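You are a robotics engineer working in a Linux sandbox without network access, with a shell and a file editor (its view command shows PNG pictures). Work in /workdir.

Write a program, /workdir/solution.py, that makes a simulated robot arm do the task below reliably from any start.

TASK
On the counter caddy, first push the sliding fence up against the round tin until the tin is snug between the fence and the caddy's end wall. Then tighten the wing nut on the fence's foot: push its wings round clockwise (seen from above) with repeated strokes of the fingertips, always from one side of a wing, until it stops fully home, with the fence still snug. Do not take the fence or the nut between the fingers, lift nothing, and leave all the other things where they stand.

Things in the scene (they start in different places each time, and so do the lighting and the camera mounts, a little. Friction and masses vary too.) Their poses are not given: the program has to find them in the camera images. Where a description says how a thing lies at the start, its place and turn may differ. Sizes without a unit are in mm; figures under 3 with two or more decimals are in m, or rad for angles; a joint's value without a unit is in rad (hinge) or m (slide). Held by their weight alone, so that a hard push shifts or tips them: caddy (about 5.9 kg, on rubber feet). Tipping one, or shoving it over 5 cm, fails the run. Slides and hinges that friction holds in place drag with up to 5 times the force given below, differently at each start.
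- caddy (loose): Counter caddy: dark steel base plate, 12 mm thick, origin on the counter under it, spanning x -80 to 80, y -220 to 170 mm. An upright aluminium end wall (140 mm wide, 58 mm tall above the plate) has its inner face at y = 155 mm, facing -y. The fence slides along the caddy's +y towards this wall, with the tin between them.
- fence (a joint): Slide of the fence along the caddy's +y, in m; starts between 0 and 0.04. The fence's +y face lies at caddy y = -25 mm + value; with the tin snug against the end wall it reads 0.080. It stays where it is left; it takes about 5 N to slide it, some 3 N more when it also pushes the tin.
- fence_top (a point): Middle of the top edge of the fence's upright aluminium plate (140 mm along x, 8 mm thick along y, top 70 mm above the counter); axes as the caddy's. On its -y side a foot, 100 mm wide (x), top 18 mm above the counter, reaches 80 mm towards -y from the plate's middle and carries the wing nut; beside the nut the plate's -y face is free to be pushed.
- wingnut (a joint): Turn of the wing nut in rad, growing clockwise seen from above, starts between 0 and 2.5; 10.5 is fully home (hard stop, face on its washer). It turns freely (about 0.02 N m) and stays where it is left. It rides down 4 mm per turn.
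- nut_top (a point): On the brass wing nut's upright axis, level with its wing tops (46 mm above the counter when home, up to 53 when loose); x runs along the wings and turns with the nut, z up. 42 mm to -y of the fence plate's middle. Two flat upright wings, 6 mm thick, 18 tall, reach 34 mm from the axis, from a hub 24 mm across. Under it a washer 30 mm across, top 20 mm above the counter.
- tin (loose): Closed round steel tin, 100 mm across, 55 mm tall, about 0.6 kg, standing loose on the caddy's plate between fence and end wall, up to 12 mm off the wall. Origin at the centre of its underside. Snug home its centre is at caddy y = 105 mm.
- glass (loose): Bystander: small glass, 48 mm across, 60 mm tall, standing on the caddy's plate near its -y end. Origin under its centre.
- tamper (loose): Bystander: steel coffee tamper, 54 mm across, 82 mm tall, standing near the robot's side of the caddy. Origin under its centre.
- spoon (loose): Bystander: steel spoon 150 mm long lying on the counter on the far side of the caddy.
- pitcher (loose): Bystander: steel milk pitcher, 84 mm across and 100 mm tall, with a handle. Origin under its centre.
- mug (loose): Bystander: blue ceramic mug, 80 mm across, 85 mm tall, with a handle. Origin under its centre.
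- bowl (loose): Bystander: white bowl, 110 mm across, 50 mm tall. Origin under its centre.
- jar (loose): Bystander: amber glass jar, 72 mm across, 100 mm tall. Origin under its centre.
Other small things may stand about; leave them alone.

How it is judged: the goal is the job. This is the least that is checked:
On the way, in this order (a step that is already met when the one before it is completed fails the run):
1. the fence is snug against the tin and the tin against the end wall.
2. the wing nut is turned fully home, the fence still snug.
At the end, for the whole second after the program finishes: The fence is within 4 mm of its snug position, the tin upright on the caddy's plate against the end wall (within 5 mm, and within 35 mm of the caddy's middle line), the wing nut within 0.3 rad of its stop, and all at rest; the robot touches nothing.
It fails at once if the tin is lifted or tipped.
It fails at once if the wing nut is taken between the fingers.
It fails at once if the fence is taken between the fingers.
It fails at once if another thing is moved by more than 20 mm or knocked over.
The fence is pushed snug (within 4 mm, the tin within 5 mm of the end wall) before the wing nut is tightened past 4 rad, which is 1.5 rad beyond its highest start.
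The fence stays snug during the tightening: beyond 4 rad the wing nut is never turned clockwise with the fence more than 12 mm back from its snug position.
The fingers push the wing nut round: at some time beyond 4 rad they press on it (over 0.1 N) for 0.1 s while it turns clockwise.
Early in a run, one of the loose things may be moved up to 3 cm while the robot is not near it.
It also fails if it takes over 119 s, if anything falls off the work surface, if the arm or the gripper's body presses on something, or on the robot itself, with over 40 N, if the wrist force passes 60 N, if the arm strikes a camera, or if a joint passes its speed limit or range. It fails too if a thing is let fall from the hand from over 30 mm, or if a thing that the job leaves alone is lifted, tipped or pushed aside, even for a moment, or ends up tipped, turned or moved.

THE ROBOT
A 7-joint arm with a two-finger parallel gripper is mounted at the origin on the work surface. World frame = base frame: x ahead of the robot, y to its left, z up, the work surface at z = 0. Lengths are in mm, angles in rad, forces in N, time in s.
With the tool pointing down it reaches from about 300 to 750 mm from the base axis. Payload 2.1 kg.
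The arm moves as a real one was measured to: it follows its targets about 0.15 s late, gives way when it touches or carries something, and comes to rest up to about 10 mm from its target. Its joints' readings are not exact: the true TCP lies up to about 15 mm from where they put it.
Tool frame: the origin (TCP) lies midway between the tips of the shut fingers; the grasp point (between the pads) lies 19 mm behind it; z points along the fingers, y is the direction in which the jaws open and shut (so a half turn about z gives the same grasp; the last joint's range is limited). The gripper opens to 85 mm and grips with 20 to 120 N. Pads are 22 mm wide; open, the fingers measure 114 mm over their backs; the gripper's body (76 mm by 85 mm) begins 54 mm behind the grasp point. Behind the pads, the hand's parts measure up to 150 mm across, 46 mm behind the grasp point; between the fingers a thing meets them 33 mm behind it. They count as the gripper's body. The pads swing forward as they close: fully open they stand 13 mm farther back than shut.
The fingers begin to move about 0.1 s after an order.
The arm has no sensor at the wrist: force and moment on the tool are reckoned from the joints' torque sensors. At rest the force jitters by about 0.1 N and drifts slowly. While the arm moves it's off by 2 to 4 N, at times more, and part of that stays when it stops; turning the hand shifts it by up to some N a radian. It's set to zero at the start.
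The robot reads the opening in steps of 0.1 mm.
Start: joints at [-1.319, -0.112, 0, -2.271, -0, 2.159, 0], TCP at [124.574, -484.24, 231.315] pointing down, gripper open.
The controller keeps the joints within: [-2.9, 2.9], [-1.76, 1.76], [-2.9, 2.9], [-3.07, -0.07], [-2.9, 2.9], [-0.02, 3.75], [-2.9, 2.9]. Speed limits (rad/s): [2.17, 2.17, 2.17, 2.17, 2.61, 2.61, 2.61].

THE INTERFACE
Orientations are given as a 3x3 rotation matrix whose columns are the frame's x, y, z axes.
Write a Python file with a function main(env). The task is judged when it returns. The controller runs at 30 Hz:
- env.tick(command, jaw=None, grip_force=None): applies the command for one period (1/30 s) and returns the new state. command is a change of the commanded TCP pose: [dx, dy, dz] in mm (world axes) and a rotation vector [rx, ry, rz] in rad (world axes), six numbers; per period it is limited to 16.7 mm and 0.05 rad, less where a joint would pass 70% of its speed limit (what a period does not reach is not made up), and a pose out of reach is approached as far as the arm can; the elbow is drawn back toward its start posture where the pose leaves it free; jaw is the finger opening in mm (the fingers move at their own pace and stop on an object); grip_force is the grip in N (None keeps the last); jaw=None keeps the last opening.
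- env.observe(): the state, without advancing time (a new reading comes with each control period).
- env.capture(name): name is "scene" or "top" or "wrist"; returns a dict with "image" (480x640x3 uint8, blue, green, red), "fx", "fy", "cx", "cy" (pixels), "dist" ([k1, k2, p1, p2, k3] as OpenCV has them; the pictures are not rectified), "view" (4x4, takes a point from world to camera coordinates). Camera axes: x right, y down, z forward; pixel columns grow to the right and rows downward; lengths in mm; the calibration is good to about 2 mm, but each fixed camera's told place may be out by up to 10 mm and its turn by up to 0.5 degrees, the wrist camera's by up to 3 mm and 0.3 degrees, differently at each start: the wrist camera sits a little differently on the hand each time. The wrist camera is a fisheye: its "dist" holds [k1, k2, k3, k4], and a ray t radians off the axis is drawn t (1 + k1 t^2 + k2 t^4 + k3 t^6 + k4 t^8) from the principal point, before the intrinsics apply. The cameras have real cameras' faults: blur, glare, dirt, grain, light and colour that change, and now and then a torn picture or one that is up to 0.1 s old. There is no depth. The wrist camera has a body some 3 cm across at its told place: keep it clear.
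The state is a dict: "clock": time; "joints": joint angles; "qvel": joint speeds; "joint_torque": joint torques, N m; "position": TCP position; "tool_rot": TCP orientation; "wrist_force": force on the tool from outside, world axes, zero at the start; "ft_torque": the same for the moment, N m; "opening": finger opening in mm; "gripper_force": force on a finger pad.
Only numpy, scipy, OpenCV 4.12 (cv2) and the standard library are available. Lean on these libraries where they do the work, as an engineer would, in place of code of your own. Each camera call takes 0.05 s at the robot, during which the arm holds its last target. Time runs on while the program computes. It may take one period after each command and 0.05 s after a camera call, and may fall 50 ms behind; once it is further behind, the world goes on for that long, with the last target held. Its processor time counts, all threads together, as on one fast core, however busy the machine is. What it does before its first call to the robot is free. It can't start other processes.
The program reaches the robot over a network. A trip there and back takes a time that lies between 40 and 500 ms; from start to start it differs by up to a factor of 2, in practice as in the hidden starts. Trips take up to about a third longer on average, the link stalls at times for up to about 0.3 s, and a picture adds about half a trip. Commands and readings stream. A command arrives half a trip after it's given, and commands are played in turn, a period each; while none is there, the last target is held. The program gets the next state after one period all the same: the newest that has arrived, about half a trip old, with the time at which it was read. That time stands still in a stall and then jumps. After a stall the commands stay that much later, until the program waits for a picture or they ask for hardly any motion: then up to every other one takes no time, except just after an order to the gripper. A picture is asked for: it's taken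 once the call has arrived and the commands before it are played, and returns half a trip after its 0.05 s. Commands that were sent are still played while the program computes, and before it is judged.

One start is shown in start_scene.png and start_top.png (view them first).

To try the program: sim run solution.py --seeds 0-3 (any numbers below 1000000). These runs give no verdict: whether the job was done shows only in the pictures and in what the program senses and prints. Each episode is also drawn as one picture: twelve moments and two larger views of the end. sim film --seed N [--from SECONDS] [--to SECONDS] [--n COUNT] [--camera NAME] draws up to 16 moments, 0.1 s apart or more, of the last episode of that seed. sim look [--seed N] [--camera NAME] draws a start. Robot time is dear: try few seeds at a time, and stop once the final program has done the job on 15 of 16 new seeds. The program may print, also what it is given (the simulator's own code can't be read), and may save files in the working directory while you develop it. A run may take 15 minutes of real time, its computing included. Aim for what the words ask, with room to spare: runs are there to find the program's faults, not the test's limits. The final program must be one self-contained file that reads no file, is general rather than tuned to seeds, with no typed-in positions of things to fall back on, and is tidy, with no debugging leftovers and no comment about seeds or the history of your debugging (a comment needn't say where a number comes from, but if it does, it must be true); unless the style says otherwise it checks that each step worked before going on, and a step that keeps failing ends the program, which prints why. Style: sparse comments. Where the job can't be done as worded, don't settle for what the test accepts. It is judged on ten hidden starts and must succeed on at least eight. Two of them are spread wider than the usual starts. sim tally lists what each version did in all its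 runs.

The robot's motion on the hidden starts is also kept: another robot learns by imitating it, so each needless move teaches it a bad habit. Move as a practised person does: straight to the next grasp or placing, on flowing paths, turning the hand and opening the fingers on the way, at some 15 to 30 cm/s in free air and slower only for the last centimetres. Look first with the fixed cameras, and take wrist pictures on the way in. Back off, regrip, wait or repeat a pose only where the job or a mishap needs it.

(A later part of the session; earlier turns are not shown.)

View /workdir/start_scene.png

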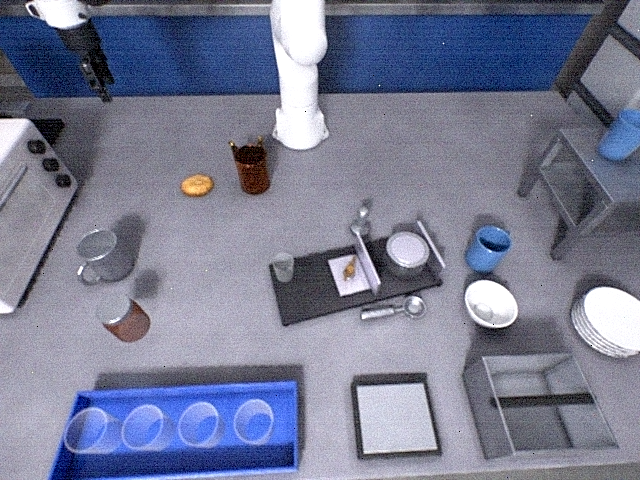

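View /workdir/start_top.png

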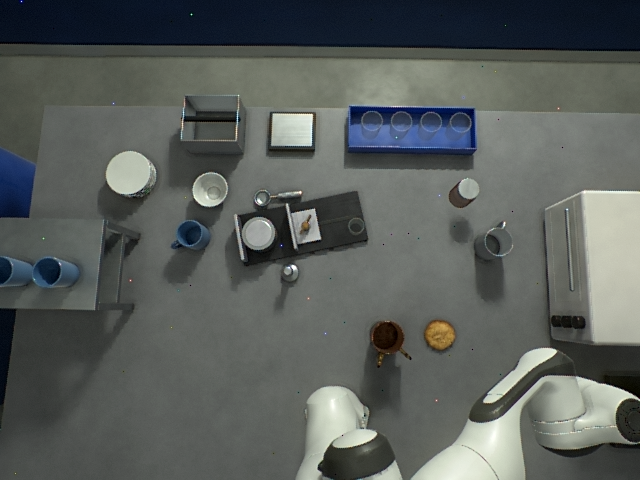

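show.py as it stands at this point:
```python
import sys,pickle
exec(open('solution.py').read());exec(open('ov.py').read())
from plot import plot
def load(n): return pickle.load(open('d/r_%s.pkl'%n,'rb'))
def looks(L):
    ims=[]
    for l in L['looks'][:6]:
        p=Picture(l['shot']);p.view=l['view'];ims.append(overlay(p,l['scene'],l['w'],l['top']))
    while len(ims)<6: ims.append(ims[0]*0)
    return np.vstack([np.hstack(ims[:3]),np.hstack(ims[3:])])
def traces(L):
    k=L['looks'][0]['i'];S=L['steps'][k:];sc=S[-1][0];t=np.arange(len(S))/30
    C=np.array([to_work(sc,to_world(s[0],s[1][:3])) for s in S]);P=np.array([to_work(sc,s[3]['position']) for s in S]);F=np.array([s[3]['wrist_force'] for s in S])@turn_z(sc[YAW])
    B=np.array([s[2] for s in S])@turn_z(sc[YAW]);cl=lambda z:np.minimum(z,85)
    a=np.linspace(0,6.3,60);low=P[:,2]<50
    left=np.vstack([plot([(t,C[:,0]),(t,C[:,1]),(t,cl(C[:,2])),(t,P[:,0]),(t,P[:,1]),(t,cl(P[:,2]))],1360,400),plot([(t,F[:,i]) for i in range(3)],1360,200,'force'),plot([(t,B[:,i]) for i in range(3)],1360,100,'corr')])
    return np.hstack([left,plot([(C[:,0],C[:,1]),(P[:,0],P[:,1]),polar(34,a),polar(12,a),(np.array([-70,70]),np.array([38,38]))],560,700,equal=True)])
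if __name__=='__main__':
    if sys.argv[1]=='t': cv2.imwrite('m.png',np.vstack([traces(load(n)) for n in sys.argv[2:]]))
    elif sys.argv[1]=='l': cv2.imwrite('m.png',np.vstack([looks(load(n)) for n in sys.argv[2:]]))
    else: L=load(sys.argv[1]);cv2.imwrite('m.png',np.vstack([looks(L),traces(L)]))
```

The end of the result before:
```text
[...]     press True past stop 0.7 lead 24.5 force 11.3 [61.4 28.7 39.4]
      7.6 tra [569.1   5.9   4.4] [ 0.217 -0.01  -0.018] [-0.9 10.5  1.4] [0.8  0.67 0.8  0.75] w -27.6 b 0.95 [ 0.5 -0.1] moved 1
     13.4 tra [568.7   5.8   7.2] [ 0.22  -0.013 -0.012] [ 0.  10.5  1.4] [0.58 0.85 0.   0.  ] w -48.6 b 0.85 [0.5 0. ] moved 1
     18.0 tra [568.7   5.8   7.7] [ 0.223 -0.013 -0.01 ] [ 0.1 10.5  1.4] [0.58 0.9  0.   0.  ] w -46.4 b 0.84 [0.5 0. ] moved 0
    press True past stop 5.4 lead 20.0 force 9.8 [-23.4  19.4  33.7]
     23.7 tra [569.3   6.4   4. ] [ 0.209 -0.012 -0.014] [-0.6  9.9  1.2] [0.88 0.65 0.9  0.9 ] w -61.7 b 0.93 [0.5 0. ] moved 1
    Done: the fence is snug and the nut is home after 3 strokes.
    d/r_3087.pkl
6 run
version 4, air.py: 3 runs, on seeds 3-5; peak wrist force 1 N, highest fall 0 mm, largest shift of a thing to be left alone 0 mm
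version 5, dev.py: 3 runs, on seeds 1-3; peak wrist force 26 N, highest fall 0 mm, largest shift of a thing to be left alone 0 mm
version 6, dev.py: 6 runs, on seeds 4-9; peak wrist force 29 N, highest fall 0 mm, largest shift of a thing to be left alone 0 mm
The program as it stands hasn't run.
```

```bash
cd /workdir; cat > stress.py <<'E'
import pickle,glob,time,sys
from multiprocessing import Pool
exec(open('solution.py').read());exec(open('ov.py').read())
cv2.setNumThreads(1)
np.set_printoptions(precision=2,suppress=True,linewidth=170)
def spoil(shot,rng,kind):
    im=shot['image'].astype(np.float32);yy,xx=np.mgrid[:480,:640]
    if kind==1: im=im*rng.uniform(.35,.6)*rng.uniform(.85,1.15,3)+rng.normal(0,5,im.shape)
    if kind==2: im=np.minimum(im*rng.uniform(1.3,1.7)*rng.uniform(.88,1.12,3),im.max())
    if kind==3: im+=(110*np.exp(-((xx-rng.uniform(200,440))**2+(yy-rng.uniform(100,330))**2)/2/70**2))[...,None];im=np.minimum(im,shot['image'].max())
    if kind==4: im=cv2.GaussianBlur(im,(0,0),2.2)
    if kind==5: r=rng.integers(100,300);im[r:]=np.roll(im[r:],rng.integers(8,30)*rng.choice([-1,1]),1)
    return dict(shot,image=np.clip(im,0,255).astype(np.uint8))
def one(f):
    rng=np.random.default_rng(1);L=pickle.load(open(f,'rb'));out=[]
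    for li,l in enumerate(L['looks']):
        for kind in range(6):
          for rep in range(2 if l['fit']=='locate' else 1):
            p=Picture(spoil(l['shot'],rng,kind));o=camera_offset(p);do=np.abs(o-(l['view']-l['shot']['view'])[:3,3]).max();p.view=l['view'];k=l['known'].copy()
            if l['fit']=='locate':
                k=with_nut_at(k,nut_axis(l['scene'])*(1,1,0)+np.r_[rng.uniform(-40,40,2),0]);k[YAW]=l['scene'][YAW]+rng.uniform(-.17,.17);s,m=locate(p,k);ok=m[[0,1,3]].min()>.45
            else:
                k[GAP]+=rng.uniform(-3,3);s,m=track(p,k);ok=m[0]>.45
            w,b=wing_angle(p,s,l['top']);ok&=b>.25
            e=nut_axis(s)-nut_axis(l['scene']);dw=np.degrees(wrap(w-l['w'],-np.pi/2,np.pi))
            bad=np.abs(e).max()>3 or abs(dw)>6 or abs(s[GAP]-l['scene'][GAP])>3
            out.append((ok,bad))
            if not ok or bad or do>1.3: print(f,li,'kind',kind,'ok' if ok else 'REJ','BAD' if bad else '',e,'dw %.0f dgap %.1f'%(dw,s[GAP]-l['scene'][GAP]),m,'b %.2f do %.1f'%(b,do))
    return out
if __name__=='__main__':
    o=np.array(sum(Pool(4).map(one,sorted(glob.glob('d/r_*'))),[]));print(len(o),'rejected',(~o[:,0]).sum(),'accepted bad',(o[:,0]&o[:,1]).sum())
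E
OMP_NUM_THREADS=1 python3 stress.py; python3 show.py l 3087 1916
```

View /workdir/m.png

```text
d/r_1246.pkl 0 kind 2 REJ  [ 2.25 -1.94 -0.73] dw -2 dgap -0.3 [0.56 0.71 0.33 0.45] b 0.00 do 0.0
d/r_1246.pkl 0 kind 2 REJ BAD [ 9.84 27.2  -0.73] dw -25 dgap -29.4 [0.25 0.8  0.56 0.75] b 0.01 do 0.0
d/r_1246.pkl 0 kind 3 REJ BAD [ -3.38 -10.53  -0.02] dw 4 dgap 10.5 [0.48 0.74 0.94 1.  ] b 0.14 do 0.0
d/r_1246.pkl 0 kind 5 ok BAD [ 4.55 -0.19 -2.63] dw -1 dgap 1.3 [0.56 0.89 0.44 0.85] b 0.46 do 3.2
d/r_1246.pkl 0 kind 5 REJ BAD [ 4.85 12.92  3.97] dw -0 dgap 8.0 [0.68 0.83 0.67 0.4 ] b 0.70 do 0.8
d/r_1246.pkl 1 kind 5 ok  [-0.03 -0.56  0.27] dw -2 dgap 0.5 [0.53 0.44 0.2  0.44] b 0.72 do 4.9
d/r_1246.pkl 2 kind 5 ok BAD [ 0.16  0.17 -0.19] dw 88 dgap -0.2 [0.45 0.37 0.   0.  ] b 0.60 do 0.5
d/r_1246.pkl 3 kind 2 ok BAD [-0.2  -0.61  0.01] dw -20 dgap 0.6 [0.85 0.45 0.   0.  ] b 0.52 do 0.0
d/r_1246.pkl 4 kind 3 REJ  [-0.12 -0.08  0.32] dw -2 dgap -0.2 [0.78 0.84 0.9  0.75] b 0.02 do 0.5
d/r_1246.pkl 4 kind 5 ok BAD [-3.9  -8.99 -2.12] dw -1 dgap 6.8 [0.57 0.82 0.   0.55] b 0.75 do 1.8
d/r_3087.pkl 0 kind 2 REJ BAD [-110.1  -117.55  -21.79] dw -21 dgap -28.5 [0.44 0.43 0.   0.4 ] b 1.00 do 0.0
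d/r_3087.pkl 0 kind 5 ok BAD [ 1.51 -0.92 -4.71] dw -5 dgap 2.0 [0.61 0.97 0.5  0.75] b 0.66 do 3.2
d/r_3087.pkl 0 kind 5 REJ BAD [ 1.61 -0.76  7.18] dw -4 dgap -1.3 [0.29 0.87 0.5  0.7 ] b 0.48 do 1.0
d/r_3087.pkl 1 kind 5 ok  [ 0.25 -0.19 -1.85] dw -6 dgap 1.0 [0.67 0.22 0.7  0.45] b 0.60 do 5.0
d/r_3087.pkl 2 kind 2 ok BAD [ 0.1  -0.26 -0.18] dw 61 dgap 0.3 [0.58 0.85 0.   0.  ] b 0.96 do 0.0
d/r_3087.pkl 2 kind 5 REJ BAD [ 0.13  0.3  -0.45] dw 87 dgap -0.3 [0.33 0.45 0.   0.  ] b 0.41 do 4.0
d/r_3087.pkl 3 kind 3 REJ  [ 0.13 -0.7   0.02] dw -0 dgap 0.7 [0.42 0.9  0.   0.  ] b 0.80 do 0.0
d/r_3087.pkl 3 kind 5 ok  [-0.02 -0.03  0.01] dw 2 dgap 0.0 [0.58 0.8  0.   0.  ] b 0.66 do 4.0
d/r_3087.pkl 4 kind 5 ok BAD [  0.42 -12.22   3.24] dw 0 dgap 11.1 [0.52 0.3  0.1  0.25] b 0.86 do 1.5
d/r_1916.pkl 0 kind 2 ok BAD [-0.24 -0.07 -0.08] dw 8 dgap -0.6 [0.84 0.97 0.83 1.  ] b 0.98 do 0.0
d/r_1916.pkl 0 kind 5 ok BAD [ 0.25  0.27 -1.07] dw -7 dgap -9.9 [0.64 0.92 0.5  0.65] b 0.69 do 3.0
d/r_1916.pkl 0 kind 5 ok BAD [ 0.5  13.23  3.45] dw 3 dgap 7.2 [0.54 0.91 0.39 0.65] b 0.51 do 1.0
d/r_1916.pkl 1 kind 5 ok BAD [ 0.08 -0.77 -1.86] dw -6 dgap 0.1 [0.75 1.   0.6  0.44] b 0.65 do 3.0
d/r_1916.pkl 2 kind 5 ok BAD [-0.28 -0.45  1.39] dw 88 dgap 0.4 [0.58 0.65 0.   0.  ] b 0.45 do 0.2
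d/r_1916.pkl 4 kind 5 ok BAD [ -3.65 -10.81   3.63] dw 0 dgap 9.4 [0.6 0.6 0.2 0.6] b 0.88 do 1.8
d/r_1938.pkl 0 kind 2 ok BAD [-2.19 -0.52  1.24] dw -43 dgap -0.0 [0.86 0.82 0.94 1.  ] b 1.00 do 0.5
d/r_1938.pkl 0 kind 2 ok BAD [-1.32 -0.31 -0.63] dw -43 dgap 1.6 [0.86 1.   0.56 1.  ] b 1.00 do 0.5
d/r_1938.pkl 0 kind 5 ok BAD [-0.46 -0.32 -2.1 ] dw -6 dgap 2.4 [0.61 1.   0.44 0.8 ] b 0.75 do 3.2
d/r_1938.pkl 1 kind 5 ok BAD [ 0.07 -0.74 -1.43] dw -6 dgap -0.3 [0.6 1.  0.3 0.5] b 0.60 do 3.0
d/r_1938.pkl 2 kind 5 REJ BAD [-1.62 -1.3   3.68] dw -75 dgap 1.2 [0.33 0.65 0.   0.  ] b 0.45 do 0.8
d/r_1938.pkl 4 kind 5 ok BAD [ 0.44 -9.82 -2.7 ] dw -0 dgap 7.6 [0.54 0.68 0.7  0.6 ] b 0.96 do 2.0
d/r_1671.pkl 0 kind 2 ok BAD [-0.28  0.13 -0.06] dw 84 dgap -0.4 [0.8  0.91 0.94 1.  ] b 0.84 do 0.5
d/r_1671.pkl 0 kind 2 ok BAD [-0.24  0.18  0.14] dw 83 dgap -0.2 [0.84 0.91 0.94 1.  ] b 1.00 do 0.2
d/r_1671.pkl 0 kind 3 ok BAD [0.11 0.24 0.16] dw 58 dgap 0.1 [0.68 0.89 0.94 1.  ] b 1.00 do 0.0
d/r_1671.pkl 0 kind 5 ok BAD [ 2.85  1.27 -2.32] dw -1 dgap -8.2 [0.64 0.97 0.5  0.9 ] b 0.90 do 2.8
d/r_1671.pkl 0 kind 5 ok BAD [ 3.47 15.55  1.62] dw 0 dgap -15.7 [0.71 0.94 0.44 0.6 ] b 0.99 do 1.0
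d/r_1671.pkl 1 kind 2 ok BAD [ 0.04 -0.06  0.01] dw 43 dgap -0.4 [0.7  0.92 0.6  0.95] b 0.97 do 0.4
d/r_1671.pkl 1 kind 5 ok BAD [-0.88 -7.27 -0.79] dw -1 dgap 6.9 [0.56 0.83 0.4  0.5 ] b 0.84 do 2.8
d/r_1671.pkl 2 kind 5 REJ BAD [0.19 0.46 0.61] dw 80 dgap -0.5 [0.36 0.5  0.   0.  ] b 0.57 do 0.2
d/r_1671.pkl 4 kind 3 ok BAD [-0.07  0.16  0.04] dw 56 dgap -0.1 [0.83 0.94 0.9  1.  ] b 1.00 do 0.5
d/r_1671.pkl 4 kind 5 ok BAD [ -2.42 -10.4   -2.  ] dw 0 dgap 9.7 [0.57 0.84 0.   0.45] b 0.98 do 1.5
d/r_193.pkl 0 kind 5 ok BAD [ 4.39 -0.14 -4.33] dw 0 dgap 2.1 [0.56 0.88 0.39 0.7 ] b 0.85 do 3.2
d/r_193.pkl 0 kind 5 ok BAD [0.48 0.59 3.17] dw 1 dgap 23.5 [0.63 0.77 0.56 0.7 ] b 0.68 do 0.8
d/r_193.pkl 1 kind 3 ok  [ 0.03 -0.09 -0.06] dw 0 dgap 0.1 [0.75 0.7  0.6  0.75] b 0.91 do 4.0
d/r_193.pkl 1 kind 5 ok  [ 0.3  -0.16 -0.81] dw -1 dgap -0.1 [0.55 0.73 0.5  0.5 ] b 0.80 do 2.8
d/r_193.pkl 2 kind 5 REJ BAD [-0.16  0.33  1.93] dw 79 dgap -0.3 [0.4  0.16 0.   0.  ] b 0.56 do 0.2
d/r_193.pkl 4 kind 3 REJ  [ 0.03 -0.06  0.17] dw -2 dgap -0.0 [0.79 0.68 0.9  0.95] b 0.06 do 0.0
d/r_193.pkl 4 kind 5 ok BAD [-3.19 -8.84 -3.38] dw -1 dgap 7.4 [0.57 0.81 0.3  0.8 ] b 0.92 do 4.2
d/r_309.pkl 0 kind 0 ok BAD [-0.74  2.93  3.99] dw 0 dgap -1.9 [0.68 0.74 0.83 1.  ] b 0.85 do 0.0
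d/r_309.pkl 0 kind 2 REJ BAD [18.35 -7.24  3.64] dw 54 dgap -28.4 [0.24 0.17 0.1  1.  ] b 0.83 do 0.0
d/r_309.pkl 0 kind 5 ok BAD [ 2.3   1.63 -2.64] dw -3 dgap -6.3 [0.68 0.91 0.5  0.7 ] b 0.77 do 3.2
d/r_309.pkl 0 kind 5 ok BAD [ 1.55 14.89  2.  ] dw -0 dgap -19.9 [0.65 0.86 0.39 0.5 ] b 0.80 do 1.0
d/r_309.pkl 1 kind 5 ok  [ 0.27 -0.07 -0.78] dw -3 dgap -0.1 [0.5  0.5  0.4  0.55] b 0.81 do 3.1
d/r_309.pkl 2 kind 5 ok BAD [ 0.53 -0.77  0.52] dw 77 dgap 0.7 [0.5  0.45 0.   0.  ] b 0.50 do 0.8
d/r_309.pkl 3 kind 5 ok  [-0.04 -0.1   0.07] dw 4 dgap 0.1 [0.91 0.75 0.   0.  ] b 0.75 do 2.8
d/r_309.pkl 4 kind 5 ok BAD [ -1.18 -10.45  -2.33] dw -1 dgap 9.7 [0.58 0.81 0.   0.6 ] b 0.93 do 4.2
d/r_1386.pkl 0 kind 2 ok BAD [-0.95 -0.13  0.43] dw -64 dgap 0.0 [0.85 0.82 1.   1.  ] b 1.00 do 0.0
d/r_1386.pkl 0 kind 5 ok BAD [ 5.11  2.16 -4.16] dw -7 dgap 1.8 [0.56 0.97 0.44 0.8 ] b 0.65 do 2.8
d/r_1386.pkl 0 kind 5 ok BAD [-2.27 15.15  3.47] dw 1 dgap -17.5 [0.68 0.95 0.33 0.7 ] b 0.48 do 1.0
d/r_1386.pkl 1 kind 5 REJ BAD [ 0.74 -2.6  -2.01] dw -7 dgap 1.7 [0.43 1.   0.   0.6 ] b 0.90 do 2.6
d/r_1386.pkl 2 kind 2 ok BAD [-0.02 -0.31 -0.05] dw 16 dgap 0.3 [1.   0.95 0.   0.  ] b 0.99 do 0.0
d/r_1386.pkl 2 kind 5 REJ BAD [-1.37 -0.63  4.24] dw -83 dgap 0.5 [0.4  0.26 0.   0.  ] b 0.51 do 0.5
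d/r_1386.pkl 3 kind 5 ok  [ 0.06 -0.07  0.13] dw 4 dgap 0.1 [1.   0.85 0.   0.  ] b 0.71 do 4.2
d/r_1386.pkl 4 kind 5 ok BAD [ 1.47 -9.8  -2.71] dw -1 dgap 8.5 [0.52 0.74 0.   0.45] b 0.93 do 1.5
d/r_2390.pkl 0 kind 2 ok BAD [-0.34  0.24 -0.05] dw 8 dgap -0.6 [0.84 0.89 0.94 1.  ] b 1.00 do 0.0
d/r_2390.pkl 0 kind 5 ok BAD [ 2.6  -4.45 -1.32] dw -5 dgap -0.4 [0.64 0.83 0.44 0.85] b 0.81 do 3.2
d/r_2390.pkl 0 kind 5 ok BAD [ 4.02 14.    4.51] dw 0 dgap 7.0 [0.68 0.91 0.61 0.5 ] b 0.70 do 1.0
d/r_2390.pkl 1 kind 5 ok  [ 0.27 -0.29 -1.16] dw -5 dgap 0.6 [0.5  0.82 0.6  0.55] b 0.66 do 2.5
d/r_2390.pkl 2 kind 5 REJ BAD [ 0.17 -0.71  0.17] dw 75 dgap 0.7 [0.42 0.55 0.   0.  ] b 0.50 do 1.5
d/r_2390.pkl 3 kind 5 ok  [-0.09  0.03 -0.11] dw 3 dgap -0.0 [0.67 0.85 0.   0.  ] b 0.78 do 1.4
d/r_2390.pkl 4 kind 5 ok BAD [ -3.5  -10.32  -1.53] dw -0 dgap 9.8 [0.58 0.77 0.   0.4 ] b 0.96 do 1.8
d/r_3805.pkl 0 kind 2 ok BAD [-0.25  0.25  0.24] dw 87 dgap -0.7 [0.84 1.   0.83 1.  ] b 0.98 do 0.0
d/r_3805.pkl 0 kind 2 REJ BAD [17.52  6.69  1.45] dw -15 dgap -0.8 [0.57 0.15 0.77 1.  ] b 1.00 do 0.0
d/r_3805.pkl 0 kind 5 ok BAD [ 4.5  -3.42 -2.26] dw -0 dgap 4.7 [0.8  0.97 0.38 0.7 ] b 0.80 do 5.2
d/r_3805.pkl 0 kind 5 ok BAD [-2.98 12.83  4.98] dw 1 dgap 5.8 [0.56 1.   0.25 0.65] b 0.93 do 7.2
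d/r_3805.pkl 1 kind 2 ok BAD [ 0.21 -0.29 -0.17] dw 84 dgap 0.5 [0.68 1.   0.4  0.7 ] b 0.93 do 0.1
d/r_3805.pkl 1 kind 5 ok BAD [ 1.66 -4.84 -1.22] dw -0 dgap 5.5 [0.67 1.   0.6  0.45] b 0.87 do 3.0
d/r_3805.pkl 2 kind 5 REJ BAD [0.52 0.13 0.43] dw 88 dgap -0.1 [0.42 0.5  0.   0.  ] b 0.55 do 7.2
d/r_3805.pkl 3 kind 5 ok  [ 0.   -0.04 -0.03] dw 4 dgap 0.1 [0.83 0.85 0.   0.  ] b 0.69 do 7.2
d/r_3805.pkl 4 kind 5 ok BAD [ 2.99 -9.25 -2.74] dw -1 dgap 8.8 [0.7 1.  0.1 0.6] b 0.92 do 1.5
360 rejected 19 accepted bad 50
```

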